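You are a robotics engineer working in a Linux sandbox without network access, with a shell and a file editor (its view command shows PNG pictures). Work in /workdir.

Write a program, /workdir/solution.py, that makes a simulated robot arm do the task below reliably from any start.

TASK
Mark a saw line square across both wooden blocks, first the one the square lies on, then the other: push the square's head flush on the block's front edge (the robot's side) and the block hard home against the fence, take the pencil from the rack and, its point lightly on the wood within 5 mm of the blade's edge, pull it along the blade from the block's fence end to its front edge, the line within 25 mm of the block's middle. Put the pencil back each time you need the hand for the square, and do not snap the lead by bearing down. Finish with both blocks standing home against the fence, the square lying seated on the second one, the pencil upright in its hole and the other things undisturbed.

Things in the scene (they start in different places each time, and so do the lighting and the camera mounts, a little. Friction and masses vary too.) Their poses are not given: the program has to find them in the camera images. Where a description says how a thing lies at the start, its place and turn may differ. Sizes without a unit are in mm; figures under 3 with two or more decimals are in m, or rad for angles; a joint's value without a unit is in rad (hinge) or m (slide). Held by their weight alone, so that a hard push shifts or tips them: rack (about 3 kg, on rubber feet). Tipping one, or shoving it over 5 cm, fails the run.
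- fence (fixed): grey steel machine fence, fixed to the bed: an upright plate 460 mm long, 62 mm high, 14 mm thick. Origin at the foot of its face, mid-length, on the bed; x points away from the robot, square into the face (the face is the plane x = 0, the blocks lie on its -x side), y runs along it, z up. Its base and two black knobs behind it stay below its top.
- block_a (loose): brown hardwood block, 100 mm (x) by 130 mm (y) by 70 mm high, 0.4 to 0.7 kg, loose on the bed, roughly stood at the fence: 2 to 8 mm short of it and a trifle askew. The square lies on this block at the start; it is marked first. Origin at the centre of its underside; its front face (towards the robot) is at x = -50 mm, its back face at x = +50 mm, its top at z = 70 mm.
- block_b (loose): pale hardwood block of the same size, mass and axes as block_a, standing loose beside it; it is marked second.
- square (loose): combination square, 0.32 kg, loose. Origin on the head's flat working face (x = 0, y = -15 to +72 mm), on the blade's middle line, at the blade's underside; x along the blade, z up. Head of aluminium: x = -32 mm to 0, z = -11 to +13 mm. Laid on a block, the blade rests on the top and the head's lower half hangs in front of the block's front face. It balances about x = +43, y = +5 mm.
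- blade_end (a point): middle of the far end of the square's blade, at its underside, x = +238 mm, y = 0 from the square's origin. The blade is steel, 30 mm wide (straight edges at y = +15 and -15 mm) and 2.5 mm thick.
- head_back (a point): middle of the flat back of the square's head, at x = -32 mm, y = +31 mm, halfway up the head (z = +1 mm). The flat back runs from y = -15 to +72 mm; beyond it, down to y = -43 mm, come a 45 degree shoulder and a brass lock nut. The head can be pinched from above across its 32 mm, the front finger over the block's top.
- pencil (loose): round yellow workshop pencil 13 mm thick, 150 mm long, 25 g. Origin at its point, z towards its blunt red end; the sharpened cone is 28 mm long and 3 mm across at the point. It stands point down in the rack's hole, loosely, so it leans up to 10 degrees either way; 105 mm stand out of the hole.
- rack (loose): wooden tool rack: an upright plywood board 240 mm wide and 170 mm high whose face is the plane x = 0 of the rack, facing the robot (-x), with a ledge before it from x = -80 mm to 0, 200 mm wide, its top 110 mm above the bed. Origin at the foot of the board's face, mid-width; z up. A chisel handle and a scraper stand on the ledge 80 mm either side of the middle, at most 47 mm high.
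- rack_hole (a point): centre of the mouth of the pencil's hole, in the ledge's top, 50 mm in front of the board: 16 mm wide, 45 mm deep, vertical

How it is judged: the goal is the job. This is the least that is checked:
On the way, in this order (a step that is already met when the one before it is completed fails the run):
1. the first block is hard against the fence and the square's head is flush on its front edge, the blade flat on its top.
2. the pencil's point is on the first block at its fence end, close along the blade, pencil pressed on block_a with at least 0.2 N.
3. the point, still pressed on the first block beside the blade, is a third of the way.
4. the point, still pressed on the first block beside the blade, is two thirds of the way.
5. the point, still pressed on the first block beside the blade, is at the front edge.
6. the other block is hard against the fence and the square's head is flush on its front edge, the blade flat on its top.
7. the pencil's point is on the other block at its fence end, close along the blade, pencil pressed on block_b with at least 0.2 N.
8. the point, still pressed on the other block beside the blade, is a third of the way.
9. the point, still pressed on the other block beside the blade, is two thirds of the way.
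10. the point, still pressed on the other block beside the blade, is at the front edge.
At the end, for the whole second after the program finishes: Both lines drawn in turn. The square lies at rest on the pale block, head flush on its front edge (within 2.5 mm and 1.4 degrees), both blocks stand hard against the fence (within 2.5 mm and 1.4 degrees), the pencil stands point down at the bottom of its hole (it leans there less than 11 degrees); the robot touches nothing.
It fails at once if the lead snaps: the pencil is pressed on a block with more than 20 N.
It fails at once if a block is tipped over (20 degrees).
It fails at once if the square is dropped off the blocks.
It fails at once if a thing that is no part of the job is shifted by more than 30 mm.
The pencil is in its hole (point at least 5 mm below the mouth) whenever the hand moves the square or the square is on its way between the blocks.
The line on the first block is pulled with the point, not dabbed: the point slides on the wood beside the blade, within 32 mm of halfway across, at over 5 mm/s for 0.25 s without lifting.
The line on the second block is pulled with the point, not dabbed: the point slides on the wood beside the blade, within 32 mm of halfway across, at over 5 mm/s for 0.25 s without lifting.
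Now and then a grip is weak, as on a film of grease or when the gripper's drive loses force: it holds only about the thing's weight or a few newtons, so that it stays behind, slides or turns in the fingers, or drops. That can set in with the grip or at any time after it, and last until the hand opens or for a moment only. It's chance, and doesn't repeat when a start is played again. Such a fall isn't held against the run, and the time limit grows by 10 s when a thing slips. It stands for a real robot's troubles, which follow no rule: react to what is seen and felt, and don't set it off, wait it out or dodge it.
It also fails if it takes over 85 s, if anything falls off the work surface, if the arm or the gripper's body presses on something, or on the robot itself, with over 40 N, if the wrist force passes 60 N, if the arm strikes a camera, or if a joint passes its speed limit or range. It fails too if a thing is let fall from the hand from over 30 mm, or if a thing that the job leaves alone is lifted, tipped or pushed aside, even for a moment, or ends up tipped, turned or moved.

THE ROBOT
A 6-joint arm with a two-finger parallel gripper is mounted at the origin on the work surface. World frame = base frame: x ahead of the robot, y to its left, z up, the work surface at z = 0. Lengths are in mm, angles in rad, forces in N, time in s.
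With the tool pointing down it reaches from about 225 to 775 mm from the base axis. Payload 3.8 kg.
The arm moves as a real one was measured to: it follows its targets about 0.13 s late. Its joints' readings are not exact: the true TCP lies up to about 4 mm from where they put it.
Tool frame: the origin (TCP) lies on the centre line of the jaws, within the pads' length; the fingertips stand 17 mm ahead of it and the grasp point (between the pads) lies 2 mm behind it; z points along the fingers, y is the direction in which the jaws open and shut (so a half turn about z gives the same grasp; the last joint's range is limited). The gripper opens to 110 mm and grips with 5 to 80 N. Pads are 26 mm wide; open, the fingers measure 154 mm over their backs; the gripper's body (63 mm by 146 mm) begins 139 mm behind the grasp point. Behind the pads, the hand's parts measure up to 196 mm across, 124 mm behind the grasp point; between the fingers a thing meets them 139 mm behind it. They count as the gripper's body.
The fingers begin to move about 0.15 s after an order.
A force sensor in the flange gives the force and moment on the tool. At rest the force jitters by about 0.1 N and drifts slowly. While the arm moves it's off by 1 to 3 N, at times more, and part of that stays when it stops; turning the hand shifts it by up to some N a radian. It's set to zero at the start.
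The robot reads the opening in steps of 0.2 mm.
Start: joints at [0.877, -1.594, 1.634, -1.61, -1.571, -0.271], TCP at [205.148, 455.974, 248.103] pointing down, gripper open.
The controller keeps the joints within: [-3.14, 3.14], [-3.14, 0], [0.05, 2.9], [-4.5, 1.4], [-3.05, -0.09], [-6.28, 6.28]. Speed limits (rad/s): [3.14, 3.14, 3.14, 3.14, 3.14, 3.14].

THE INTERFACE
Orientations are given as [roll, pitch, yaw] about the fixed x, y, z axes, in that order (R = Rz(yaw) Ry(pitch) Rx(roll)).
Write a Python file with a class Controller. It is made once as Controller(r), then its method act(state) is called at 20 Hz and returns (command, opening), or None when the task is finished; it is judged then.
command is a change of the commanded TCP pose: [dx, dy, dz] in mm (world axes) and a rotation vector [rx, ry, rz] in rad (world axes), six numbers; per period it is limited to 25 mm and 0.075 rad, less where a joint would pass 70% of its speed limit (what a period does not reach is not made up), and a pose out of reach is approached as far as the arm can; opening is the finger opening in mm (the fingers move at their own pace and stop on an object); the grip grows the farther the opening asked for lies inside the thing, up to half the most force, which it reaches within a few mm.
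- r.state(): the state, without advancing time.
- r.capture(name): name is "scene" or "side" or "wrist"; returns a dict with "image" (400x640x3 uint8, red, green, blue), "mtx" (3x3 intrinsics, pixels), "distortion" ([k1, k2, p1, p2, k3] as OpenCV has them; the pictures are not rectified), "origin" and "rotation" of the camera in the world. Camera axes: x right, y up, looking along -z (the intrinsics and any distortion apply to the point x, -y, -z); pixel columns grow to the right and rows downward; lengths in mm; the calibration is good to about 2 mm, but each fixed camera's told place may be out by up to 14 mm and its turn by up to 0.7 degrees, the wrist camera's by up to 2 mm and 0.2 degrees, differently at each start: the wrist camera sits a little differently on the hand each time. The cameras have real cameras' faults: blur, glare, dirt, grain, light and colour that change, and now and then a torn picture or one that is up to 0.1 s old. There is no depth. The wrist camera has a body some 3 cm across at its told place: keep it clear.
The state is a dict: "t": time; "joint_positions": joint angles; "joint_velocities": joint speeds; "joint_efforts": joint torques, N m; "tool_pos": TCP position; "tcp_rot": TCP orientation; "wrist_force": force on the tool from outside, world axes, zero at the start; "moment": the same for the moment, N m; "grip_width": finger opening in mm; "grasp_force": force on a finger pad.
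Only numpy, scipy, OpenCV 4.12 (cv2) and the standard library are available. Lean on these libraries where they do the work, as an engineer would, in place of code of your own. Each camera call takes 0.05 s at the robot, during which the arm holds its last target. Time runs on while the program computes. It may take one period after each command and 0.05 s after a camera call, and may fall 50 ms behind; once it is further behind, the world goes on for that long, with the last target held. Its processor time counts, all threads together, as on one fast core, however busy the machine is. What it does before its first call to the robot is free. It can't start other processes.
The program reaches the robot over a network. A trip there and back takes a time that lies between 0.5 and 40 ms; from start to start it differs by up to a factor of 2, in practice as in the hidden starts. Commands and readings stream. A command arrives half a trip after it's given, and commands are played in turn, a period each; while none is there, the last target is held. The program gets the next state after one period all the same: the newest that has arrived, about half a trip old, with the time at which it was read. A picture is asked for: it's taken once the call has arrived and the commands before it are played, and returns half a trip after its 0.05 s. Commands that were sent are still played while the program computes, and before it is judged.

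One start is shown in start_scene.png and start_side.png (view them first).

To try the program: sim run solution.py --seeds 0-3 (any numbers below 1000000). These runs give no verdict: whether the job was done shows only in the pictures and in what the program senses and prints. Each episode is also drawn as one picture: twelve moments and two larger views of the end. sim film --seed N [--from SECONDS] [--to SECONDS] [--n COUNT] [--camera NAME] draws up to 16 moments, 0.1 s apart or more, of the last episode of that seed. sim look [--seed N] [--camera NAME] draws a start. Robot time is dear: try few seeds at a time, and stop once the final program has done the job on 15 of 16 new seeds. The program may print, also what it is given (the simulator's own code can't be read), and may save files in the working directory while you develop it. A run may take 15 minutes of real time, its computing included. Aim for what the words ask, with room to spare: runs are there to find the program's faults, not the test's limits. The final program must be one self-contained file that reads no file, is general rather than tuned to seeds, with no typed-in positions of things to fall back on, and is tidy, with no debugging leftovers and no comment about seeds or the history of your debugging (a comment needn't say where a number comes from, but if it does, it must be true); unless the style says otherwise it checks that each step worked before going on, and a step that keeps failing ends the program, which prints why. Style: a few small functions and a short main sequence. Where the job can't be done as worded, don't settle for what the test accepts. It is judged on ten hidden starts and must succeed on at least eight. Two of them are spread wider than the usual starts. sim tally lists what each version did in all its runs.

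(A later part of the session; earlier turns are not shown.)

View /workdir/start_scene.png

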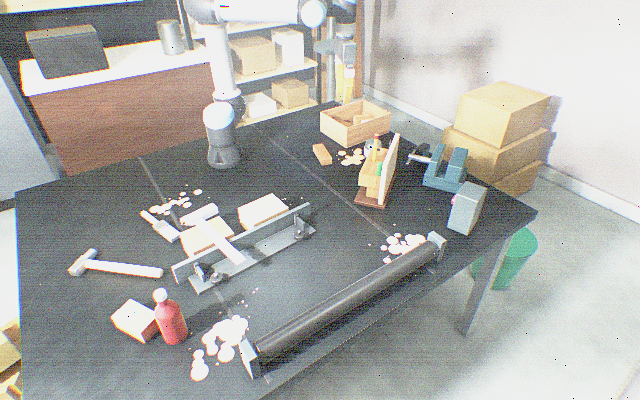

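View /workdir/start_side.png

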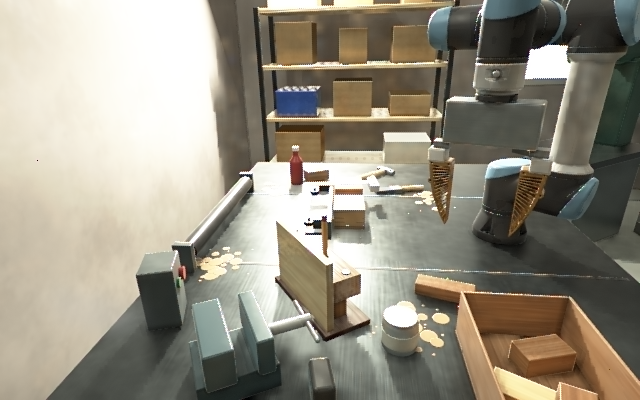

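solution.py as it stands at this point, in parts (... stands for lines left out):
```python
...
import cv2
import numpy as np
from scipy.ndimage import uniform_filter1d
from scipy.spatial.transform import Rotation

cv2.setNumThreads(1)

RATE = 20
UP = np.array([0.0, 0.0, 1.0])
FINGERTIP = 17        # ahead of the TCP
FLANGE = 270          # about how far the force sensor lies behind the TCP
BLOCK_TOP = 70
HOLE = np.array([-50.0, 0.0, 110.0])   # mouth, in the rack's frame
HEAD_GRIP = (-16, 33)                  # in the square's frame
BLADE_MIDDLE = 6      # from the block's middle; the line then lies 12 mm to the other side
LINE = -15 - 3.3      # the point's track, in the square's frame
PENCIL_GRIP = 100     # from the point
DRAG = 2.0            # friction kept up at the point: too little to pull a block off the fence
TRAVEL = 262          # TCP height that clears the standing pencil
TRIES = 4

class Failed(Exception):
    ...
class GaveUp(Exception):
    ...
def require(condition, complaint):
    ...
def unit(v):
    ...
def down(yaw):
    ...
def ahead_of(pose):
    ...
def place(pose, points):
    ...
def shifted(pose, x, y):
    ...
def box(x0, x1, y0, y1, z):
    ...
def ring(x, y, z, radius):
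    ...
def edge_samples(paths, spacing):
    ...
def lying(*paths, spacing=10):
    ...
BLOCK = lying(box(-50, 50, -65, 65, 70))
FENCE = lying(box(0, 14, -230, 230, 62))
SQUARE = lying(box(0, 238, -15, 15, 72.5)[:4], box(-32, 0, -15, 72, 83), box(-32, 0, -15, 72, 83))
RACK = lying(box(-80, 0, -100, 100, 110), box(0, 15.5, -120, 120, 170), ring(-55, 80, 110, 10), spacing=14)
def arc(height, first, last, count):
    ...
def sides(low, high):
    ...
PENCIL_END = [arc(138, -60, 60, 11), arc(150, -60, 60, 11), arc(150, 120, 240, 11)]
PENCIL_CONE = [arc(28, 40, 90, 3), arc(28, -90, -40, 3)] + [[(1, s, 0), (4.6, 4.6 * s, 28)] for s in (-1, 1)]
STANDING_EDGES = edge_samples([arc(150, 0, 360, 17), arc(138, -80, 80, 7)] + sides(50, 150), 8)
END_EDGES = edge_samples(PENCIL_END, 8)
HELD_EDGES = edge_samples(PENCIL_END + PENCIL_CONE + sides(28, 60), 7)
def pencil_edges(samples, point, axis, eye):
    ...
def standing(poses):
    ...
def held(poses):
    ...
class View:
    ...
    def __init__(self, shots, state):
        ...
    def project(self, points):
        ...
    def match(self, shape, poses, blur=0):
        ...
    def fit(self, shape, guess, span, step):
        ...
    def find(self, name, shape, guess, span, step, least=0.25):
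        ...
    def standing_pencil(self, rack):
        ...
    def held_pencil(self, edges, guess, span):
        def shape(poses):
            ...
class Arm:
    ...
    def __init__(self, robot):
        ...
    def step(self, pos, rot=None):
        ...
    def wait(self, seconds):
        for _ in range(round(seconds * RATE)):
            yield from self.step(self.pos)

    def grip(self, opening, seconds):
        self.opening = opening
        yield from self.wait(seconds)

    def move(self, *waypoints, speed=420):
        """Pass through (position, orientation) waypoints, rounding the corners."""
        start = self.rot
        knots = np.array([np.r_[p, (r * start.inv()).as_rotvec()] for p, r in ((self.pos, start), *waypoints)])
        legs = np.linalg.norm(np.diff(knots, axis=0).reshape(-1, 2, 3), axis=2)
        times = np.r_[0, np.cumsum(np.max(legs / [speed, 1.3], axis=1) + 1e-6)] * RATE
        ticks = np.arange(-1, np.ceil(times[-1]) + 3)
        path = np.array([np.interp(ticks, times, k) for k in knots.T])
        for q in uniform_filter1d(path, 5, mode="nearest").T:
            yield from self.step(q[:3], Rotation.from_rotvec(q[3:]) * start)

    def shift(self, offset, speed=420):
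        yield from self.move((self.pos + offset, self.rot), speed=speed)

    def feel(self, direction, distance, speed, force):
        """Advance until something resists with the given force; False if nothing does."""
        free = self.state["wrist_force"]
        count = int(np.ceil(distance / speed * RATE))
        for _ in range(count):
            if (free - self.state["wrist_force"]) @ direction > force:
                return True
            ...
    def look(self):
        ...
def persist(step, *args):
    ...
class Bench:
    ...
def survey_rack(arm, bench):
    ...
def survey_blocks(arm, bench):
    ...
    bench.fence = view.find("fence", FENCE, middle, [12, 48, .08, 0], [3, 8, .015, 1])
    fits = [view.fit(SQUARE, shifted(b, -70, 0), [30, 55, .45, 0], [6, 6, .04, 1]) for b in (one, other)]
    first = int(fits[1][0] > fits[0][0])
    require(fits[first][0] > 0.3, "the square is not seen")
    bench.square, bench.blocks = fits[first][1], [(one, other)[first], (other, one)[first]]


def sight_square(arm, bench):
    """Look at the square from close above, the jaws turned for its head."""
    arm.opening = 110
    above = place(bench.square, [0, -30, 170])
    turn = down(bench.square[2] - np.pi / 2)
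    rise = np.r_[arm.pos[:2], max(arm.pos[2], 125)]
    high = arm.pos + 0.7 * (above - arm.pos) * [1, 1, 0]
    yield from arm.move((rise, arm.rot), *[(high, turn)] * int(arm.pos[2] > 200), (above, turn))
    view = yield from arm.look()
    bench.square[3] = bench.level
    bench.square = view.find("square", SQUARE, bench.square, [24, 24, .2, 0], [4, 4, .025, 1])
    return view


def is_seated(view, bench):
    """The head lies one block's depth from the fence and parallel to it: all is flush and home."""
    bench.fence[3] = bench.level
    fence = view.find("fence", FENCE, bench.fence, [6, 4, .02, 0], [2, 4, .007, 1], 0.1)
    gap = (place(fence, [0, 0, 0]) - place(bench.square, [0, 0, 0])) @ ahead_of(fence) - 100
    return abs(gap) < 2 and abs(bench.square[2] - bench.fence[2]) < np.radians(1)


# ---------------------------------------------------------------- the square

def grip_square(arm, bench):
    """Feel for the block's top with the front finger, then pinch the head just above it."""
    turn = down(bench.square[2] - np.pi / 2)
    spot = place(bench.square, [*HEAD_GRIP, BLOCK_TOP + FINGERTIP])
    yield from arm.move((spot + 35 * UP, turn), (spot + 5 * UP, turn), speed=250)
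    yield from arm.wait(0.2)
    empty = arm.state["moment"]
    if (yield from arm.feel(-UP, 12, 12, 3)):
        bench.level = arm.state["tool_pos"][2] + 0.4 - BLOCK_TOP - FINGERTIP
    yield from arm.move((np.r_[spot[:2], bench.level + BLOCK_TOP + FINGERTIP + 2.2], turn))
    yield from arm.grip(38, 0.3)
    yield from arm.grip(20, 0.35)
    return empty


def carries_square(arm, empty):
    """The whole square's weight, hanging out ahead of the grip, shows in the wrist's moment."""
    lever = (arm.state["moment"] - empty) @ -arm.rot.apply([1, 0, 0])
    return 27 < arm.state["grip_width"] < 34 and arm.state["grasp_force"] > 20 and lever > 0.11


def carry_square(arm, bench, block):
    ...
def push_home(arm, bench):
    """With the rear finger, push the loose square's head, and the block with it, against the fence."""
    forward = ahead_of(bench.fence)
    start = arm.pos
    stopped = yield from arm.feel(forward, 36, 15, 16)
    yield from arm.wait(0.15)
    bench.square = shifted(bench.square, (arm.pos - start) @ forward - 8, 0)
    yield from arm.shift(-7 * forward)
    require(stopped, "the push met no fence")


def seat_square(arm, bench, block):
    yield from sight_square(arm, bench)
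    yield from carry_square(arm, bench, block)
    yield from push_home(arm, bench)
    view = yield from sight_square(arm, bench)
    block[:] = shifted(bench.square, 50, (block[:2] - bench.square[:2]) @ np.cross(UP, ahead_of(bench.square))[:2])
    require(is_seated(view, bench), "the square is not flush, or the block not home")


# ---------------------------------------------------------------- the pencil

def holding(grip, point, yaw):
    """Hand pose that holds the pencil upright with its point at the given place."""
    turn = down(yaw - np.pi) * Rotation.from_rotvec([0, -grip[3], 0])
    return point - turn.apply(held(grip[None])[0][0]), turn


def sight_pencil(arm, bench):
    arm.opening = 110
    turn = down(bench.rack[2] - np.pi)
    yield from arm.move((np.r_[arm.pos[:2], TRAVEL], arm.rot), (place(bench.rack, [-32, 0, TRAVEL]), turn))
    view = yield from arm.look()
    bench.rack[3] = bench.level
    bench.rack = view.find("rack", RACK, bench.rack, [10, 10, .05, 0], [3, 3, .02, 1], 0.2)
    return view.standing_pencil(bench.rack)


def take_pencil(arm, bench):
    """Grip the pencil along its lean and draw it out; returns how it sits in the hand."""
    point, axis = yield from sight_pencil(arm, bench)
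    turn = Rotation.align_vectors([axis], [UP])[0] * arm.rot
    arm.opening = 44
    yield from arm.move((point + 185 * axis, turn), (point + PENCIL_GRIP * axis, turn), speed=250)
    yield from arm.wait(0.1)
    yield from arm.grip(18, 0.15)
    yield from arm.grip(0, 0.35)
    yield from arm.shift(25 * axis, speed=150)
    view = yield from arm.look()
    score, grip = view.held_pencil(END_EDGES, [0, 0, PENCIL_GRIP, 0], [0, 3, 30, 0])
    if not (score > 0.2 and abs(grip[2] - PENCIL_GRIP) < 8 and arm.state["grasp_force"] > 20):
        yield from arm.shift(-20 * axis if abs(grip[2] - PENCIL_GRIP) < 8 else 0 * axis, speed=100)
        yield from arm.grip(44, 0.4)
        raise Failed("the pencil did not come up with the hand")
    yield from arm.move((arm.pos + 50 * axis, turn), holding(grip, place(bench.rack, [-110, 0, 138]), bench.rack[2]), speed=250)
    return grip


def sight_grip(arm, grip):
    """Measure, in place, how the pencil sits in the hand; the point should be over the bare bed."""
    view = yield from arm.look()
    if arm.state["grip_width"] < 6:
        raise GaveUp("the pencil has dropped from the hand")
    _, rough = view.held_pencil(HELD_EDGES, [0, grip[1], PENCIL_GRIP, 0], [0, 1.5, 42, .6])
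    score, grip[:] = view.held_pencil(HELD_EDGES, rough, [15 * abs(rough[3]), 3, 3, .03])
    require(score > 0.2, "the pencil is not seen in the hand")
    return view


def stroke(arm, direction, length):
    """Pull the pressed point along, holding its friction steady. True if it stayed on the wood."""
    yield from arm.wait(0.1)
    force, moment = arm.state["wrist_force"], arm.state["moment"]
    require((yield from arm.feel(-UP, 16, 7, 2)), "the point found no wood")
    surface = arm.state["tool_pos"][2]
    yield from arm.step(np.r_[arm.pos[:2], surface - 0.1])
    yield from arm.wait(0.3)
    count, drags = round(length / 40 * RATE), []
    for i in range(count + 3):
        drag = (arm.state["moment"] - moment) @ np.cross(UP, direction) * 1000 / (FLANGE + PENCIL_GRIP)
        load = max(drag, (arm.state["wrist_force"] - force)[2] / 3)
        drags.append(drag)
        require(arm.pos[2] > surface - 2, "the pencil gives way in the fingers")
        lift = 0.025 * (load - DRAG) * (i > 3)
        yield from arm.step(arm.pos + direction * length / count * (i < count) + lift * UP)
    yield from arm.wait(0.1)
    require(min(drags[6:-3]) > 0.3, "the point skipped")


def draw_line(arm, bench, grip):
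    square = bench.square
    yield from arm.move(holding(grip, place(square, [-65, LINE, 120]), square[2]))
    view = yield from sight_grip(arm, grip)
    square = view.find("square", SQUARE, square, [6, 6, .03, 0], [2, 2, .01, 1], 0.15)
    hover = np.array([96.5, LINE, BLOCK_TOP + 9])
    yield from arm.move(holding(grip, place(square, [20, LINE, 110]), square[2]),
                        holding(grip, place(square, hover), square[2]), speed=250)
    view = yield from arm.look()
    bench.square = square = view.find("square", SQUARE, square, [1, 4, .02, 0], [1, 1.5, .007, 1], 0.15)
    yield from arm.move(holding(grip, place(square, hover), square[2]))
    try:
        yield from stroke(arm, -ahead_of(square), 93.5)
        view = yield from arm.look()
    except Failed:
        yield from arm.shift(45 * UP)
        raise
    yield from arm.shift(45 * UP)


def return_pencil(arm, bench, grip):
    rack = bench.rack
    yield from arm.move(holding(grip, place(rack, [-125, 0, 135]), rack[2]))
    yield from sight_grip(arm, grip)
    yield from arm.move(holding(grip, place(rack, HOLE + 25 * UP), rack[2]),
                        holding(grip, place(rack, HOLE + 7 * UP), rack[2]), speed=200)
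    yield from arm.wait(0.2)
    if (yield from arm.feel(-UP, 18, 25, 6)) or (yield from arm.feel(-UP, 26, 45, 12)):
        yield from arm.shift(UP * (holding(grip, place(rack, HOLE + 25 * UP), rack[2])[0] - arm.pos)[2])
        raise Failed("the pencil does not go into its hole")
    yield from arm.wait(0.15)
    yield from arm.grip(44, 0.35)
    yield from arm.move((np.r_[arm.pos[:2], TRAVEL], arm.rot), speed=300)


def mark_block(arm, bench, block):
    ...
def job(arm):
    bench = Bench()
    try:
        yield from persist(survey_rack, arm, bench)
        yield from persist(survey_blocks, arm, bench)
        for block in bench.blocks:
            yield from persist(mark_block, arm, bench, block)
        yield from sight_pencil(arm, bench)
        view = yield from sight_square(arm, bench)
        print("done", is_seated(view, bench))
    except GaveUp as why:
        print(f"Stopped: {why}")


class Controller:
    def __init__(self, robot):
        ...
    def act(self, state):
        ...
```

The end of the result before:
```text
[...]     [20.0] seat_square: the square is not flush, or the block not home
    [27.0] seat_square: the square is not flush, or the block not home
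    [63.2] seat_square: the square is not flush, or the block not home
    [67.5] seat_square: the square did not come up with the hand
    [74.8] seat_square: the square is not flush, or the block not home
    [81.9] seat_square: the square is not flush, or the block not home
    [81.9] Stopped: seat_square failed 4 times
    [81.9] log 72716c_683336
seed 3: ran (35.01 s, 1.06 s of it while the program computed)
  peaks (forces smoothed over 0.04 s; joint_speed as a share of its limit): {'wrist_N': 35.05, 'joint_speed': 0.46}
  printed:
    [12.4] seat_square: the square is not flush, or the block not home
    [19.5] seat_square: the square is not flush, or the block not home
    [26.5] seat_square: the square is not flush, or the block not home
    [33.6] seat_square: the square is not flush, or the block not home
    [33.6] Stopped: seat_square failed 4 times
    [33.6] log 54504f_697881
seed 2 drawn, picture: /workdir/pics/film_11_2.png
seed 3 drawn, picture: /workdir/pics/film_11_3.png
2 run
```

```bash
cd /workdir; python3 rep.py 72716c_683336 fits; python3 rep.py 54504f_697881 fits; python3 rep.py 72716c_683336 time | sed -n 18,45p; python3 rep.py 72716c_683336 ticks 9.5 12 2;  python3 rep.py 72716c_683336 ticks 65 67.5 2; python3 rep.py 72716c_683336 pics 1 2 3 9 10 11 12 13 14 15 17 18
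```

View /workdir/m.png

```text
0 1.4 survey_rack rack 0.71 576.5 330.4 0.644 0.000
1 3.2 survey_blocks block 0.87 491.8 -50.2 -0.082 0.000 | block 0.53 476.2 -260.8 -0.084 0.000 | block 0.15 505.4 84.0 -0.060 0.000 | fence 0.56 539.2 -167.5 -0.065 0.000 | square 0.21 440.2 -96.3 -0.071 0.000 | square 0.70 405.6 -256.9 0.115 0.000
2 6.1 sight_square square 0.80 406.5 -257.4 0.114 0.000
3 13.0 sight_square square 0.80 432.7 -253.0 -0.097 -1.6 | fence 0.21 541.1 -167.8 -0.065 -1.6
4 13.8 sight_square square 0.80 432.7 -252.5 -0.099 -1.6
5 20.0 sight_square square 0.80 433.2 -251.6 -0.091 -1.5 | fence 0.22 541.0 -167.0 -0.064 -1.5
6 20.8 sight_square square 0.81 433.1 -251.2 -0.093 -1.5
7 27.0 sight_square square 0.80 433.2 -251.8 -0.087 -1.4 | fence 0.22 540.8 -166.4 -0.063 -1.4
8 27.8 sight_square square 0.80 433.3 -252.0 -0.086 -1.4
9 34.0 sight_square square 0.80 433.5 -251.8 -0.082 -1.3 | fence 0.22 541.0 -166.5 -0.063 -1.3
10 36.4 sight_pencil rack 0.57 576.2 332.0 0.642 -1.3 | pencil 0.51 534.7 300.0 100.7 0.016 0.012
11 38.5 take_pencil pencil 0.24 0.000 0.594 102.2 0.000
12 41.1 sight_grip pencil 0.40 0.000 0.130 104.0 -0.030 | pencil 0.41 -0.451 0.149 103.0 -0.029 | square 0.54 432.7 -251.1 -0.088 -1.3
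13 42.5 draw_line square 0.40 433.7 -250.6 -0.078 -1.3
14 48.3 draw_line 
15 50.6 sight_grip pencil 0.39 0.000 0.246 104.1 -0.020 | pencil 0.39 -0.296 0.286 103.4 -0.019
16 56.0 sight_square square 0.81 433.7 -251.6 -0.083 -1.3
17 63.2 sight_square square 0.78 445.6 -40.9 -0.096 -1.3 | fence 0.27 539.8 -169.9 -0.066 -1.3
18 64.0 sight_square square 0.77 445.7 -41.2 -0.095 -1.3
19 68.5 sight_square square 0.78 445.2 -40.7 -0.096 -1.2
20 74.8 sight_square square 0.77 445.8 -40.3 -0.096 -2.2 | fence 0.27 540.2 -169.4 -0.066 -2.2
21 75.6 sight_square square 0.76 445.7 -40.5 -0.094 -2.2
22 81.9 sight_square square 0.77 446.0 -40.2 -0.093 -2.1 | fence 0.27 540.5 -164.1 -0.065 -2.1
0 1.4 survey_rack rack 0.63 450.8 411.0 0.541 0.000
1 3.1 survey_blocks block 0.83 522.0 57.8 0.005 0.000 | block 0.63 525.0 -160.6 -0.021 0.000 | block 0.28 527.7 192.8 0.000 0.000 | fence 0.63 579.4 -40.0 0.004 0.000 | square 0.21 473.1 7.3 -0.010 0.000 | square 0.77 452.7 -155.2 0.018 0.000
2 5.9 sight_square square 0.82 452.7 -155.0 0.017 0.000
3 12.4 sight_square square 0.81 477.0 -153.9 -0.022 -1.3 | fence 0.21 578.8 -41.1 0.003 -1.3
4 13.2 sight_square square 0.80 476.9 -153.4 -0.024 -1.3
5 19.5 sight_square square 0.80 476.9 -154.6 -0.020 -1.7 | fence 0.21 578.8 -42.9 0.007 -1.7
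6 20.2 sight_square square 0.79 477.3 -154.2 -0.021 -1.7
7 26.5 sight_square square 0.80 477.0 -154.1 -0.021 -1.6 | fence 0.21 579.0 -41.3 0.003 -1.6
8 27.3 sight_square square 0.80 477.5 -154.5 -0.018 -1.6
9 33.6 sight_square square 0.80 477.5 -153.9 -0.018 -1.6 | fence 0.21 579.0 -41.1 0.003 -1.6
31.7 ['mark_block', 'seat_square', 'push_home']
33.1 ['mark_block', 'seat_square', 'sight_square']
33.8 ['mark_block', 'take_pencil', 'sight_pencil']
36.2 ['mark_block', 'take_pencil']
39.2 ['mark_block', 'draw_line']
40.7 ['mark_block', 'draw_line', 'sight_grip']
40.9 ['mark_block', 'draw_line']
42.8 ['mark_block', 'draw_line', 'stroke']
47.8 ['mark_block', 'draw_line']
48.6 ['mark_block', 'return_pencil']
50.1 ['mark_block', 'return_pencil', 'sight_grip']
50.3 ['mark_block', 'return_pencil']
53.8 ['mark_block', 'seat_square', 'sight_square']
55.7 ['mark_block', 'seat_square', 'carry_square', 'grip_square']
58.3 ['mark_block', 'seat_square', 'carry_square']
60.7 ['mark_block', 'seat_square', 'push_home']
62.3 ['mark_block', 'seat_square', 'sight_square']
63.7 ['mark_block', 'seat_square', 'carry_square', 'grip_square']
66.4 ['mark_block', 'seat_square', 'carry_square']
67.5 ['mark_block', 'seat_square', 'sight_square']
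68.2 ['mark_block', 'seat_square', 'carry_square', 'grip_square']
71.0 ['mark_block', 'seat_square', 'carry_square']
72.5 ['mark_block', 'seat_square', 'push_home']
73.9 ['mark_block', 'seat_square', 'sight_square']
75.3 ['mark_block', 'seat_square', 'carry_square', 'grip_square']
78.0 ['mark_block', 'seat_square', 'carry_square']
79.5 ['mark_block', 'seat_square', 'push_home']
80.9 ['mark_block', 'seat_square', 'sight_square']
9.59 ['carry_square', 'move'] [ 408.09 -216.25   92.38] [-3.17 -0.95  2.95] [ 0.79  0.42 -3.26] [ 0.16  0.03 -0.02] 29.6 40.0
9.69 ['carry_square', 'move'] [ 408.09 -216.25   89.18] [-0.78 -0.08  5.37] [ 0.44  0.2  -2.9 ] [ 0.11  0.13 -0.01] 29.6 40.0
9.79 ['carry_square', 'wait'] [ 408.09 -216.25   87.58] [-0.31  0.13  4.37] [-0.07  0.27 -2.82] [ 0.1   0.17 -0.  ] 29.6 40.0
9.89 ['grip', 'wait'] [ 408.09 -216.25   87.58] [-0.26  0.2   1.4 ] [ 0.09  0.15 -4.06] [0.11 0.19 0.  ] 29.6 40.0
9.99 ['grip', 'wait'] [ 408.09 -216.25   87.58] [-0.23  0.21  0.11] [-0.62  0.76 -1.09] [0.19 0.26 0.02] 29.6 40.0
10.09 ['grip', 'wait'] [ 408.09 -216.25   87.58] [-0.15  0.15 -0.02] [-0.2   0.44  0.37] [ 0.17  0.2  -0.  ] 31.3 4.1
10.19 ['grip', 'wait'] [ 408.09 -216.25   87.58] [-0.    0.01  0.01] [ 0.19  0.07 -0.05] [0.   0.01 0.  ] 38.0 0.0
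10.29 ['push_home', 'feel'] [ 409.59 -216.34   87.58] [-1.5  0.1  0. ] [ 0.17  0.13 -0.31] [ 0.01  0.   -0.  ] 38.9 0.0
10.39 ['push_home', 'feel'] [ 411.09 -216.44   87.58] [-2.6   0.17  0.01] [-0.14  0.33  0.15] [ 0.01  0.03 -0.  ] 39.0 0.0
10.49 ['push_home', 'feel'] [ 412.58 -216.54   87.58] [-2.91  0.18  0.02] [-0.44 -0.08 -0.37] [0.   0.   0.01] 39.0 0.0
10.59 ['push_home', 'feel'] [ 414.08 -216.64   87.58] [-2.98  0.19  0.01] [-0.05  0.13  0.08] [0. 0. 0.] 39.0 0.0
10.69 ['push_home', 'feel'] [ 415.58 -216.74   87.58] [-3.17  0.26 -0.07] [-1.25  1.45  1.03] [ 0.23  0.63 -0.01] 39.0 0.9
10.79 ['push_home', 'feel'] [ 417.07 -216.83   87.58] [-3.18  0.25 -0.07] [-1.87  0.83  0.69] [ 0.21  0.61 -0.01] 39.0 0.9
10.89 ['push_home', 'feel'] [ 418.57 -216.93   87.58] [-3.18  0.26 -0.07] [-1.82  0.6   0.79] [ 0.2   0.61 -0.02] 39.0 0.9
10.99 ['push_home', 'feel'] [ 420.07 -217.03   87.58] [-3.18  0.25 -0.07] [-1.42  0.4   0.49] [ 0.19  0.61 -0.02] 39.0 0.9
11.09 ['push_home', 'feel'] [ 421.56 -217.13   87.58] [-3.17  0.25 -0.07] [-1.78  0.94  0.66] [ 0.19  0.6  -0.02] 39.0 0.9
11.19 ['push_home', 'feel'] [ 423.06 -217.23   87.58] [-3.48  0.27 -0.17] [-5.59  1.27  2.06] [ 0.35  1.84 -0.04] 39.0 2.7
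11.29 ['push_home', 'feel'] [ 424.56 -217.32   87.58] [-3.61  0.39 -0.24] [-6.    2.76  2.89] [ 0.72  2.   -0.07] 39.0 3.0
11.39 ['push_home', 'feel'] [ 426.05 -217.42   87.58] [-3.6   0.42 -0.23] [-6.36  2.29  2.48] [ 0.75  2.   -0.06] 39.0 3.0
11.49 ['push_home', 'feel'] [ 427.55 -217.52   87.58] [-3.6   0.43 -0.24] [-6.11  2.28  2.15] [ 0.75  2.   -0.07] 39.0 3.0
11.59 ['push_home', 'feel'] [ 429.05 -217.62   87.58] [-4.05  0.43 -0.37] [-12.94   3.06   4.92] [ 0.83  4.41 -0.1 ] 39.0 6.5
11.69 ['push_home', 'wait'] [ 429.05 -217.62   87.58] [-3.5   0.16 -0.53] [-22.81   2.19  10.35] [ 0.69  7.82 -0.13] 39.2 11.4
11.79 ['shift', 'move'] [ 427.65 -217.53   87.58] [-1.77 -0.21 -0.63] [-28.43   2.45  14.19] [ 0.65  9.95 -0.14] 39.4 14.5
11.89 ['shift', 'move'] [ 424.86 -217.34   87.58] [ 1.01 -0.49 -0.63] [-27.82   2.04  13.52] [ 0.57  9.73 -0.14] 39.4 14.2
11.99 ['shift', 'move'] [ 422.06 -217.16   87.58] [ 3.22 -0.62 -0.45] [-14.18  -0.39   4.73] [-0.23  4.91 -0.04] 39.2 7.2
65.01 ['grip_square', 'feel'] [432.91  -6.83  88.31] [ 0.01 -0.01  2.18] [0.08 0.19 0.38] [-0.    0.01 -0.  ] 110.0 0.0
65.11 ['grip_square', 'feel'] [432.91  -6.83  87.11] [ 0.01 -0.01  2.35] [ 0.36  0.45 -0.1 ] [-0.01  0.01 -0.01] 110.0 0.0
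65.21 ['grip_square', 'feel'] [432.91  -6.83  85.91] [ 0.01 -0.    2.39] [0.07 0.94 0.07] [-0.01  0.01 -0.01] 110.0 0.0
65.31 ['grip_square', 'feel'] [432.91  -6.83  84.71] [ 0.01 -0.    2.4 ] [-0.28  0.76  0.35] [ 0.    0.01 -0.01] 110.0 0.0
65.41 ['grip_square', 'feel'] [432.91  -6.83  83.51] [ 0.   -0.    2.39] [-0.11  0.65  0.34] [ 0.01  0.01 -0.01] 110.0 0.0
65.51 ['grip_square', 'move'] [432.91  -6.83  85.29] [ 0.2  -0.06 -0.37] [-2.4   0.71  7.  ] [0.15 0.32 0.02] 110.0 3.4
65.61 ['grip_square', 'move'] [432.91  -6.83  87.08] [ 0.28 -0.07 -2.35] [-3.09  0.77  8.59] [0.21 0.58 0.02] 110.0 4.3
65.71 ['grip', 'wait'] [432.91  -6.83  87.97] [ 0.09 -0.02 -2.31] [-0.48  0.62  0.8 ] [ 0.05  0.15 -0.  ] 110.0 0.5
65.81 ['grip', 'wait'] [432.91  -6.83  87.97] [ 0.01 -0.   -0.91] [-0.07  0.25 -0.3 ] [-0.01  0.   -0.  ] 110.0 0.0
65.91 ['grip', 'wait'] [432.91  -6.83  87.97] [ 0.04 -0.01 -0.17] [-0.21  0.44 -0.53] [ 0.    0.   -0.01] 108.3 0.0
66.01 ['grip', 'wait'] [432.91  -6.83  87.97] [ 0.01 -0.01 -0.04] [ 0.14  0.57 -0.48] [-0.    0.   -0.01] 77.7 0.0
66.11 ['grip', 'wait'] [432.91  -6.83  87.97] [ 0.   -0.   -0.01] [ 0.    0.57 -0.68] [-0.01  0.01 -0.  ] 45.0 0.0
66.21 ['grip', 'wait'] [432.91  -6.83  87.97] [ 0.   -0.   -0.01] [ 0.33  0.4  -0.67] [-0.   -0.01 -0.01] 37.2 0.0
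66.31 ['grip', 'wait'] [432.91  -6.83  87.97] [ 0.02 -0.    0.01] [ 0.31  0.53 -0.49] [ 0.   -0.03  0.04] 29.6 40.0
66.41 ['shift', 'move'] [432.91  -6.83  91.17] [ 0.03 -0.   -3.19] [ 0.36  0.64 -0.57] [ 0.01 -0.03  0.02] 29.6 40.0
66.51 ['shift', 'move'] [432.91  -6.83  94.37] [-0.08  0.02 -5.66] [ 0.89  0.05 -2.54] [-0.08 -0.21 -0.  ] 28.9 26.8
66.61 ['carry_square', 'wait'] [432.91  -6.83  95.97] [-0.06 -0.   -4.73] [ 0.79  0.39 -2.19] [-0.11 -0.21 -0.02] 28.9 26.4
66.71 ['carry_square', 'wait'] [432.91  -6.83  95.97] [ 0.   -0.03 -1.76] [ 0.84 -0.18 -1.44] [-0.12 -0.14 -0.02] 28.7 26.4
66.81 ['carry_square', 'wait'] [432.91  -6.83  95.97] [ 0.03 -0.05 -0.41] [ 0.59  0.03 -2.16] [-0.14 -0.17 -0.02] 28.6 26.4
66.91 ['carry_square', 'move'] [432.91  -6.83  92.77] [ 0.01 -0.03  3.08] [ 0.7  -0.01 -2.44] [-0.14 -0.2  -0.02] 28.6 26.4
67.01 ['carry_square', 'move'] [432.91  -6.83  89.57] [ 0.01 -0.01  5.52] [-0.18  0.86 -1.08] [ 0.01  0.11 -0.02] 28.6 26.4
67.11 ['grip', 'wait'] [432.91  -6.83  87.97] [-0.06  0.08  4.55] [-0.12  1.26 -1.3 ] [0.22 0.13 0.01] 28.6 26.4
67.21 ['grip', 'wait'] [432.91  -6.83  87.97] [-0.11  0.09  1.6 ] [-0.56  1.48  1.8 ] [ 0.22  0.3  -0.01] 28.6 26.4
67.31 ['grip', 'wait'] [432.91  -6.83  87.97] [-0.09  0.06  0.36] [-0.22  0.64  1.72] [ 0.09  0.24 -0.  ] 30.4 6.6
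67.41 ['grip', 'wait'] [432.91  -6.83  87.97] [-0.02  0.01  0.06] [0.51 0.44 0.06] [0.   0.02 0.  ] 54.1 0.0
```

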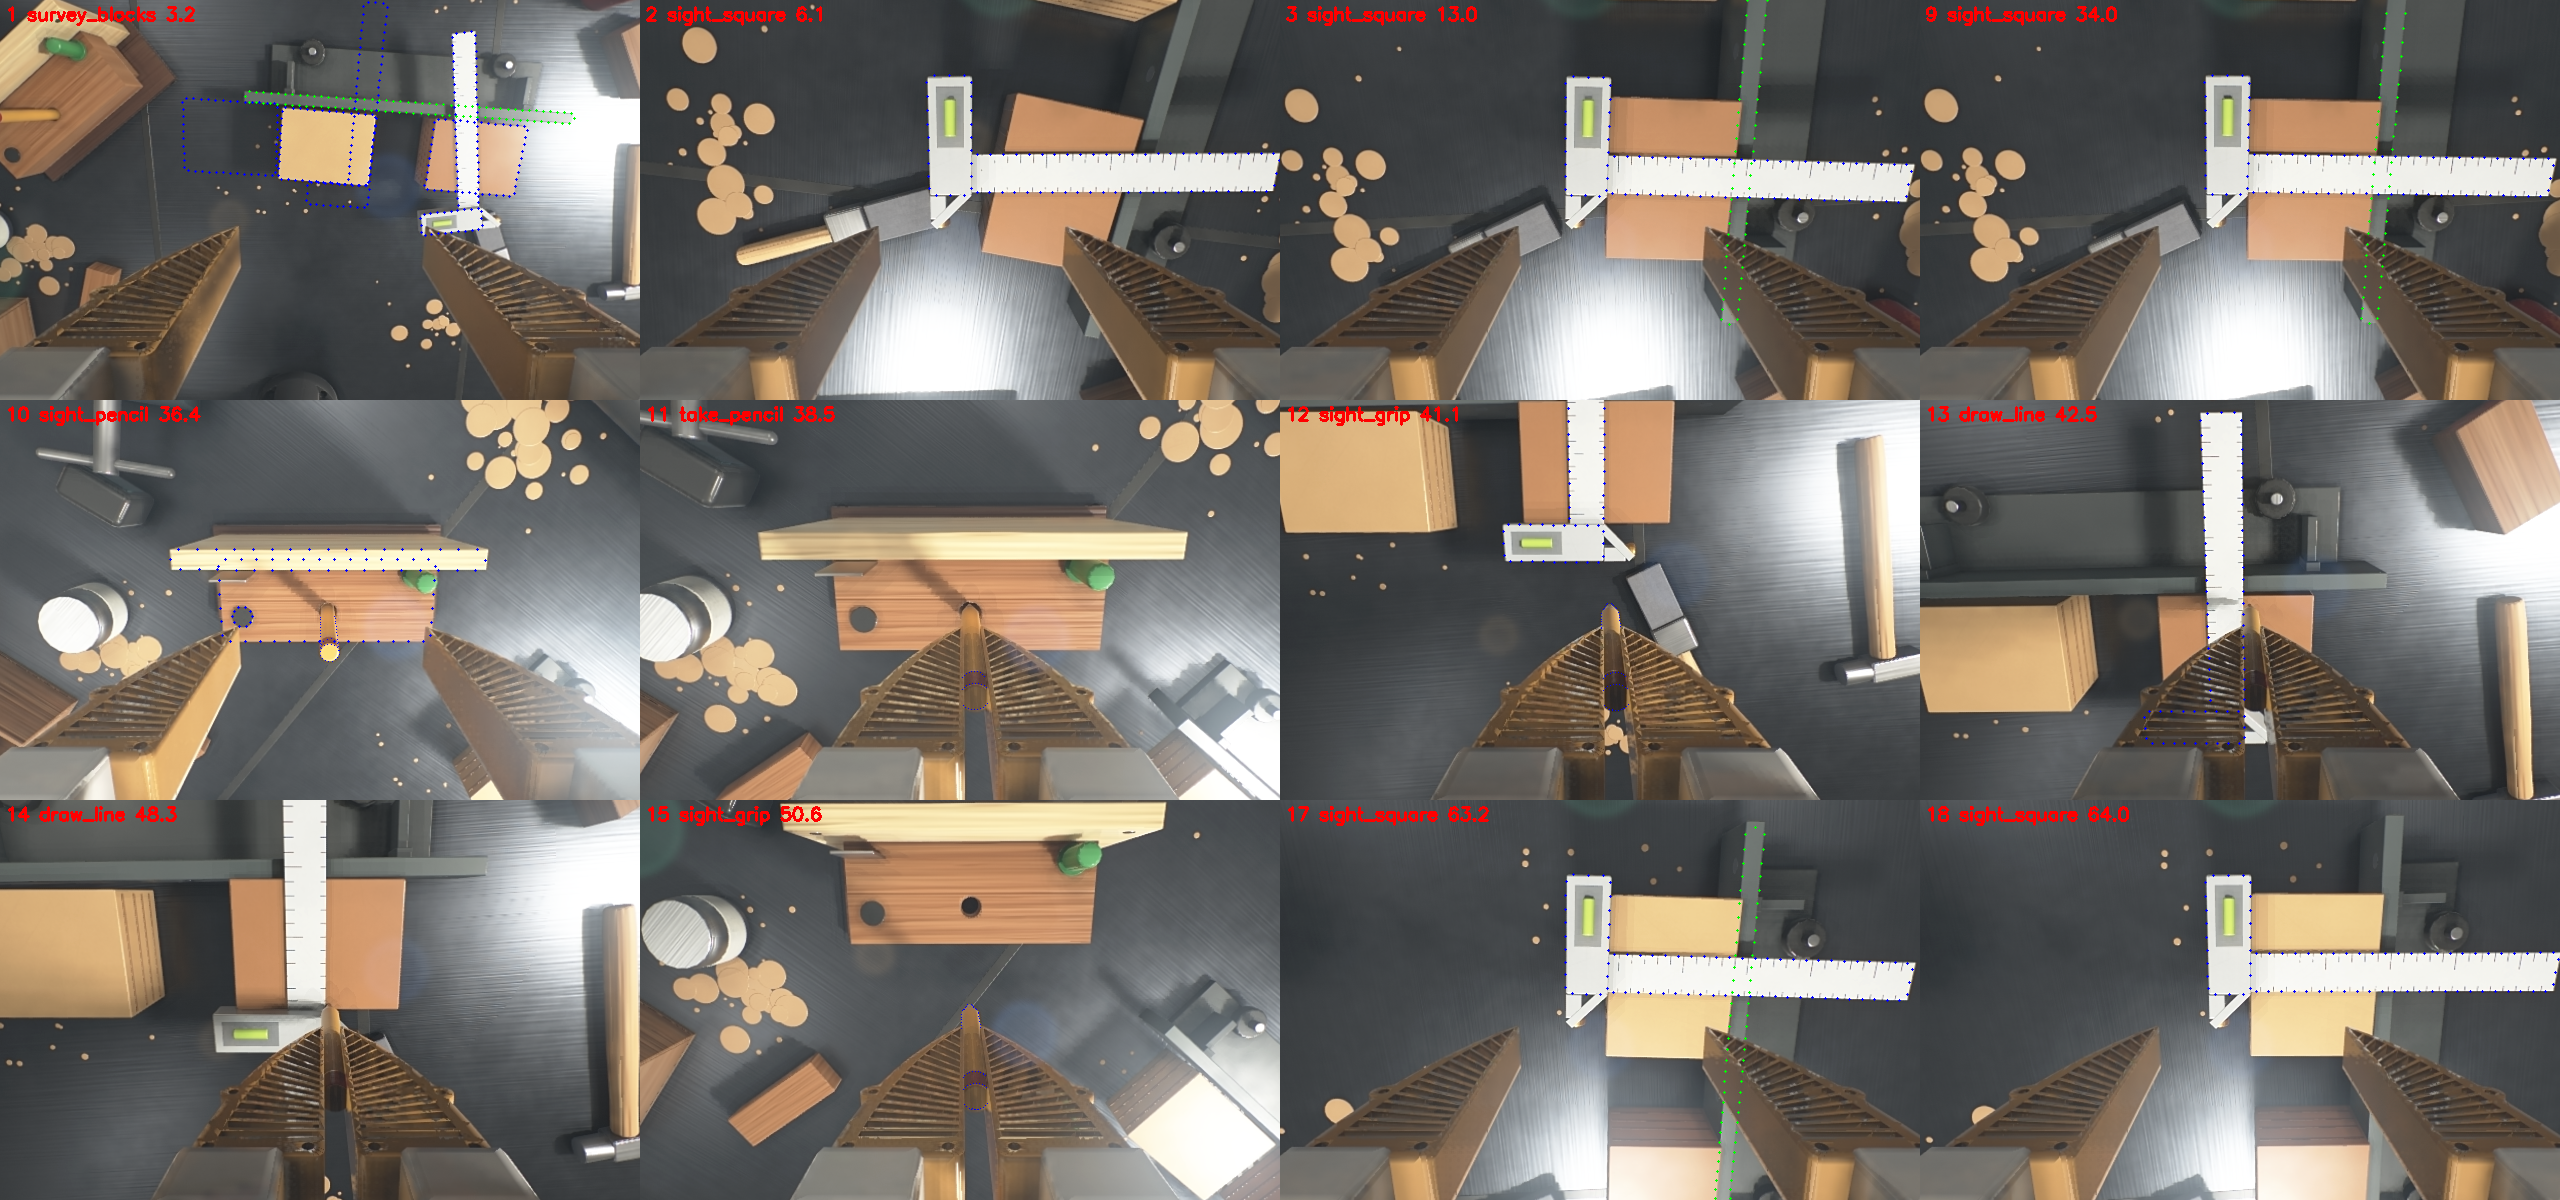

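```bash
cd /workdir; python3 - <<'E'
s=open('solution.py').read()
def rep(a,b):
    global s
    assert a in s,a
    s=s.replace(a,b)
def between(a,b,new):
    global s
    i,j=s.index(a),s.index(b); s=s[:i]+new+s[j:]
rep("HEAD_GRIP = (-16, 33)                  # in the square's frame","HEAD_GRIP = (-16, 4)                   # in the square's frame: in line with its balance point")
rep("BLADE_MIDDLE = 6      # from the block's middle; the line then lies 12 mm to the other side","BLADE_MIDDLE = 5      # from the block's middle; the line then lies 13 mm to the other side")
rep("BLOCK_TOP = 70\n","BLOCK_TOP, BLADE_TOP = 70, 72.5\n")
between("    def move(self","    def shift(",'''    def move(self, *waypoints, speed=420):
        """Pass through (position, orientation) waypoints, rounding the corners; None: turn evenly."""
        start = self.rot
        places = np.array([self.pos] + [p for p, _ in waypoints])
        along = np.r_[0, np.cumsum(np.linalg.norm(np.diff(places, axis=0), axis=1) + 1e-6)]
        given = [0] + [i + 1 for i, (_, r) in enumerate(waypoints) if r is not None]
        turns = np.array([np.zeros(3)] + [(r * start.inv()).as_rotvec() for _, r in waypoints if r is not None])
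        turns = np.array([np.interp(along, along[given], t) for t in turns.T]).T
        legs = np.maximum(np.diff(along) / speed, np.linalg.norm(np.diff(turns, axis=0), axis=1) / 1.35)
        times = np.r_[0, np.cumsum(legs)] * RATE
        ticks = np.arange(-1, np.ceil(times[-1]) + 3)
        path = np.array([np.interp(ticks, times, k) for k in np.c_[places, turns].T])
        for q in uniform_filter1d(path, 5, mode="nearest").T:
            yield from self.step(q[:3], Rotation.from_rotvec(q[3:]) * start)

''')
between("def sight_square(","def is_seated(",'''def sight_square(arm, bench):
    """Look at the square from close above, the jaws turned for its head."""
    arm.opening = 110
    above = place(bench.square, [0, -30, 170])
    via = np.r_[arm.pos[:2], 125] if arm.pos[2] < 200 else np.r_[(arm.pos + 2 * above)[:2] / 3, TRAVEL]
    yield from arm.move((via, None), (above, down(bench.square[2] - np.pi / 2)))
    view = yield from arm.look()
    bench.square[3] = bench.level
    bench.square = view.find("square", SQUARE, bench.square, [24, 24, .2, 0], [4, 4, .025, 1])
    return view


''')
between("def grip_square(","def carries_square(",'''def grip_square(arm, bench):
    """Feel for the blade with the front finger, then pinch the head just above it."""
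    turn = down(bench.square[2] - np.pi / 2)
    spot = place(bench.square, [*HEAD_GRIP, BLADE_TOP + FINGERTIP])
    yield from arm.move((spot + 30 * UP, turn), (spot + 5 * UP, turn), speed=250)
    yield from arm.wait(0.2)
    empty = arm.state["moment"]
    require((yield from arm.feel(-UP, 16, 12, 3)), "the finger did not meet the blade")
    bench.level = arm.state["tool_pos"][2] + 0.4 - BLADE_TOP - FINGERTIP
    yield from arm.step(np.r_[spot[:2], bench.level + BLADE_TOP + FINGERTIP + 1.5])
    yield from arm.wait(0.15)
    yield from arm.grip(38, 0.25)
    yield from arm.grip(20, 0.35)
    return empty


''')
rep('''arm.feel(forward, 36, 15, 16)
    yield from arm.wait(0.15)
    bench.square = shifted(bench.square, (arm.pos - start) @ forward - 8, 0)''','''arm.feel(forward, 36, 14, 15)
    bench.square = shifted(bench.square, (arm.pos - start) @ forward - 9, 0)''')
between("def seat_square(","# ---------------------------------------------------------------- the pencil",'''def seat_square(arm, bench, block):
    view = yield from sight_square(arm, bench)
    aside = (bench.square - block)[:2] @ np.cross(UP, ahead_of(block))[:2]
    if abs(aside - BLADE_MIDDLE) < 6 and is_seated(view, bench):
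        return
    yield from carry_square(arm, bench, block)
    yield from push_home(arm, bench)
    view = yield from sight_square(arm, bench)
    block[:] = view.find("block", BLOCK, np.r_[block[:3], bench.level], [12, 9, .09, 0], [3, 3, .03, 1])
    require(is_seated(view, bench), "the square is not flush, or the block not home")


''')
between("def sight_pencil(","def stroke(",'''def sight_pencil(arm, bench):
    """Look at the rack from above; returns the point and axis of the pencil standing in it."""
    arm.opening = 110
    above = place(bench.rack, [-32, 0, TRAVEL])
    via = np.r_[(2 * arm.pos + above)[:2] / 3, TRAVEL]
    yield from arm.move((via, None), (above, down(bench.rack[2] - np.pi)))
    view = yield from arm.look()
    bench.rack[3] = bench.level
    bench.rack = view.find("rack", RACK, bench.rack, [10, 10, .05, 0], [3, 3, .02, 1], 0.2)
    return view.standing_pencil(bench.rack)


def pencil_creep(view):
    """How far the pencil's red end lies from where a good grip has it, as a slide in mm."""
    score, grip = view.held_pencil(END_EDGES, [0, 0, PENCIL_GRIP, 0], [0, 3, 45, 0])
    return grip[2] - PENCIL_GRIP if score > 0.12 else np.inf


def take_pencil(arm, bench):
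    """Grip the pencil along its lean and draw it out; returns how it sits in the hand."""
    point, axis = yield from sight_pencil(arm, bench)
    turn = Rotation.align_vectors([axis], [UP])[0] * arm.rot
    arm.opening = 44
    yield from arm.move((point + 185 * axis, turn), (point + PENCIL_GRIP * axis, turn), speed=250)
    yield from arm.grip(18, 0.2)
    yield from arm.grip(0, 0.35)
    yield from arm.shift(20 * axis)
    view = yield from arm.look()
    creep = pencil_creep(view)
    if abs(creep) > 7 or arm.state["grasp_force"] < 20:
        yield from arm.shift(np.clip(creep - 15, -15, 0) * axis)
        yield from arm.grip(44, 0.4)
        yield from arm.move((np.r_[arm.pos[:2], TRAVEL], arm.rot))
        raise Failed("the pencil did not come up with the hand")
    return np.array([0.0, 0, PENCIL_GRIP, 0])


def sight_grip(arm, grip):
    """Measure, in place, how the pencil sits in the hand; its point should be over the bare bed."""
    view = yield from arm.look()
    if arm.state["grip_width"] < 6:
        raise GaveUp("the pencil has dropped from the hand")
    span = [0, 3, 6, .07] if abs(pencil_creep(view)) < 7 else [0, 3, 45, .7]
    _, rough = view.held_pencil(HELD_EDGES, [0, 0, PENCIL_GRIP, 0], span)
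    score, grip[:] = view.held_pencil(HELD_EDGES, rough, [15 * abs(rough[3]), 1.5, 3, .03])
    require(score > 0.15, "the pencil is not seen in the hand")
    return view


''')
rep("length / 40 * RATE","length / 45 * RATE")
rep("arm.feel(-UP, 16, 7, 2)","arm.feel(-UP, 17, 8, 2)")
between("def draw_line(","def return_pencil(",'''def draw_line(arm, bench, grip):
    """Bring the pencil from its hole and pull it along the blade, from the fence to the front edge."""
    square, rack = bench.square, bench.rack
    yield from arm.move((arm.pos - 48 * arm.rot.apply(UP), arm.rot), (holding(grip, place(rack, [-115, 0, 135]), rack[2])[0], None),
                        holding(grip, place(square, [-65, LINE, 120]), square[2]), speed=380)
    view = yield from sight_grip(arm, grip)
    creep = pencil_creep(view)
    require(abs(creep) < 7, "the pencil has slipped in the fingers")
    square = view.find("square", SQUARE, square, [6, 6, .03, 0], [2, 2, .01, 1], 0.15)
    hover = np.array([96.5, LINE, BLOCK_TOP + 8])
    yield from arm.move(holding(grip, place(square, [20, LINE, 105]), square[2]),
                        holding(grip, place(square, hover), square[2]), speed=250)
    view = yield from arm.look()
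    require(abs(pencil_creep(view) - creep) < 2.5, "the pencil has slipped in the fingers")
    bench.square = square = view.find("square", SQUARE, square, [1, 4, .02, 0], [1, 1.5, .007, 1], 0.15)
    yield from arm.move(holding(grip, place(square, hover), square[2]))
    yield from stroke(arm, -ahead_of(square), 93.5)
    yield from arm.step(arm.pos + 3 * UP)
    view = yield from arm.look()
    require(abs(pencil_creep(view) - creep) < 4, "the pencil has slipped in the fingers")
    after = view.find("square", SQUARE, square, [6, 6, .04, 0], [2, 2, .01, 1], 0.15)
    require(np.all(abs(after - square) <= [2.5, 2.5, .018, 0]), "the square moved during the stroke")


''')
rep('''    yield from arm.move(holding(grip, place(rack, [-125, 0, 135]), rack[2]))
''','''    pos, turn = holding(grip, place(rack, [-125, 0, 140]), rack[2])
    yield from arm.move((np.r_[arm.pos[:2], pos[2] - 10], arm.rot), (pos, turn), speed=380)
''')
rep('''    yield from arm.move((np.r_[arm.pos[:2], TRAVEL], arm.rot), speed=300)
''','''    yield from arm.move((np.r_[arm.pos[:2], TRAVEL], arm.rot))
''')
rep('''        yield from sight_pencil(arm, bench)
        view = yield from sight_square(arm, bench)
        print("done", is_seated(view, bench))
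''','''        yield from persist(sight_pencil, arm, bench)
        yield from persist(seat_square, arm, bench, bench.blocks[1])
        print("Both lines are drawn.")
''')
open('solution.py','w').write(s)
E
cat solution.py dev_tail.py > dev.py; sim run dev.py --seeds 2-5
```

```text
seed 2: stopped at 95.01 s: out of time (95.01 s, 1.48 s of it while the program computed)
  peaks (forces smoothed over 0.04 s; joint_speed as a share of its limit): {'wrist_N': 27.45, 'joint_speed': 0.56}
  printed:
    [56.2] mark_block: the pencil has slipped in the fingers
    [62.7] take_pencil: the pencil did not come up with the hand
    [77.5] mark_block: the point skipped
seed 3: ran (59.06 s, 1.21 s of it while the program computed)
  peaks (forces smoothed over 0.04 s; joint_speed as a share of its limit): {'wrist_N': 24.95, 'joint_speed': 0.62}
  printed:
    [57.6] Both lines are drawn.
    [57.6] log 54504f_982480
seed 4: ran (62.79 s, 1.29 s of it while the program computed)
  peaks (forces smoothed over 0.04 s; joint_speed as a share of its limit): {'wrist_N': 25.66, 'joint_speed': 0.53}
  printed:
    [35.0] seat_square: the square did not come up with the hand
    [61.4] Both lines are drawn.
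    [61.4] log 636259_314299
seed 5: ran (57.84 s, 1.27 s of it while the program computed)
  peaks (forces smoothed over 0.04 s; joint_speed as a share of its limit): {'wrist_N': 26.76, 'joint_speed': 0.61}
  printed:
    [56.4] Both lines are drawn.
    [56.4] log 49413b_33538
seed 2 drawn, picture: /workdir/pics/film_15_2.png
seed 3 drawn, picture: /workdir/pics/film_15_3.png
seed 4 drawn, picture: /workdir/pics/film_15_4.png
seed 5 drawn, picture: /workdir/pics/film_15_5.png
4 run
```

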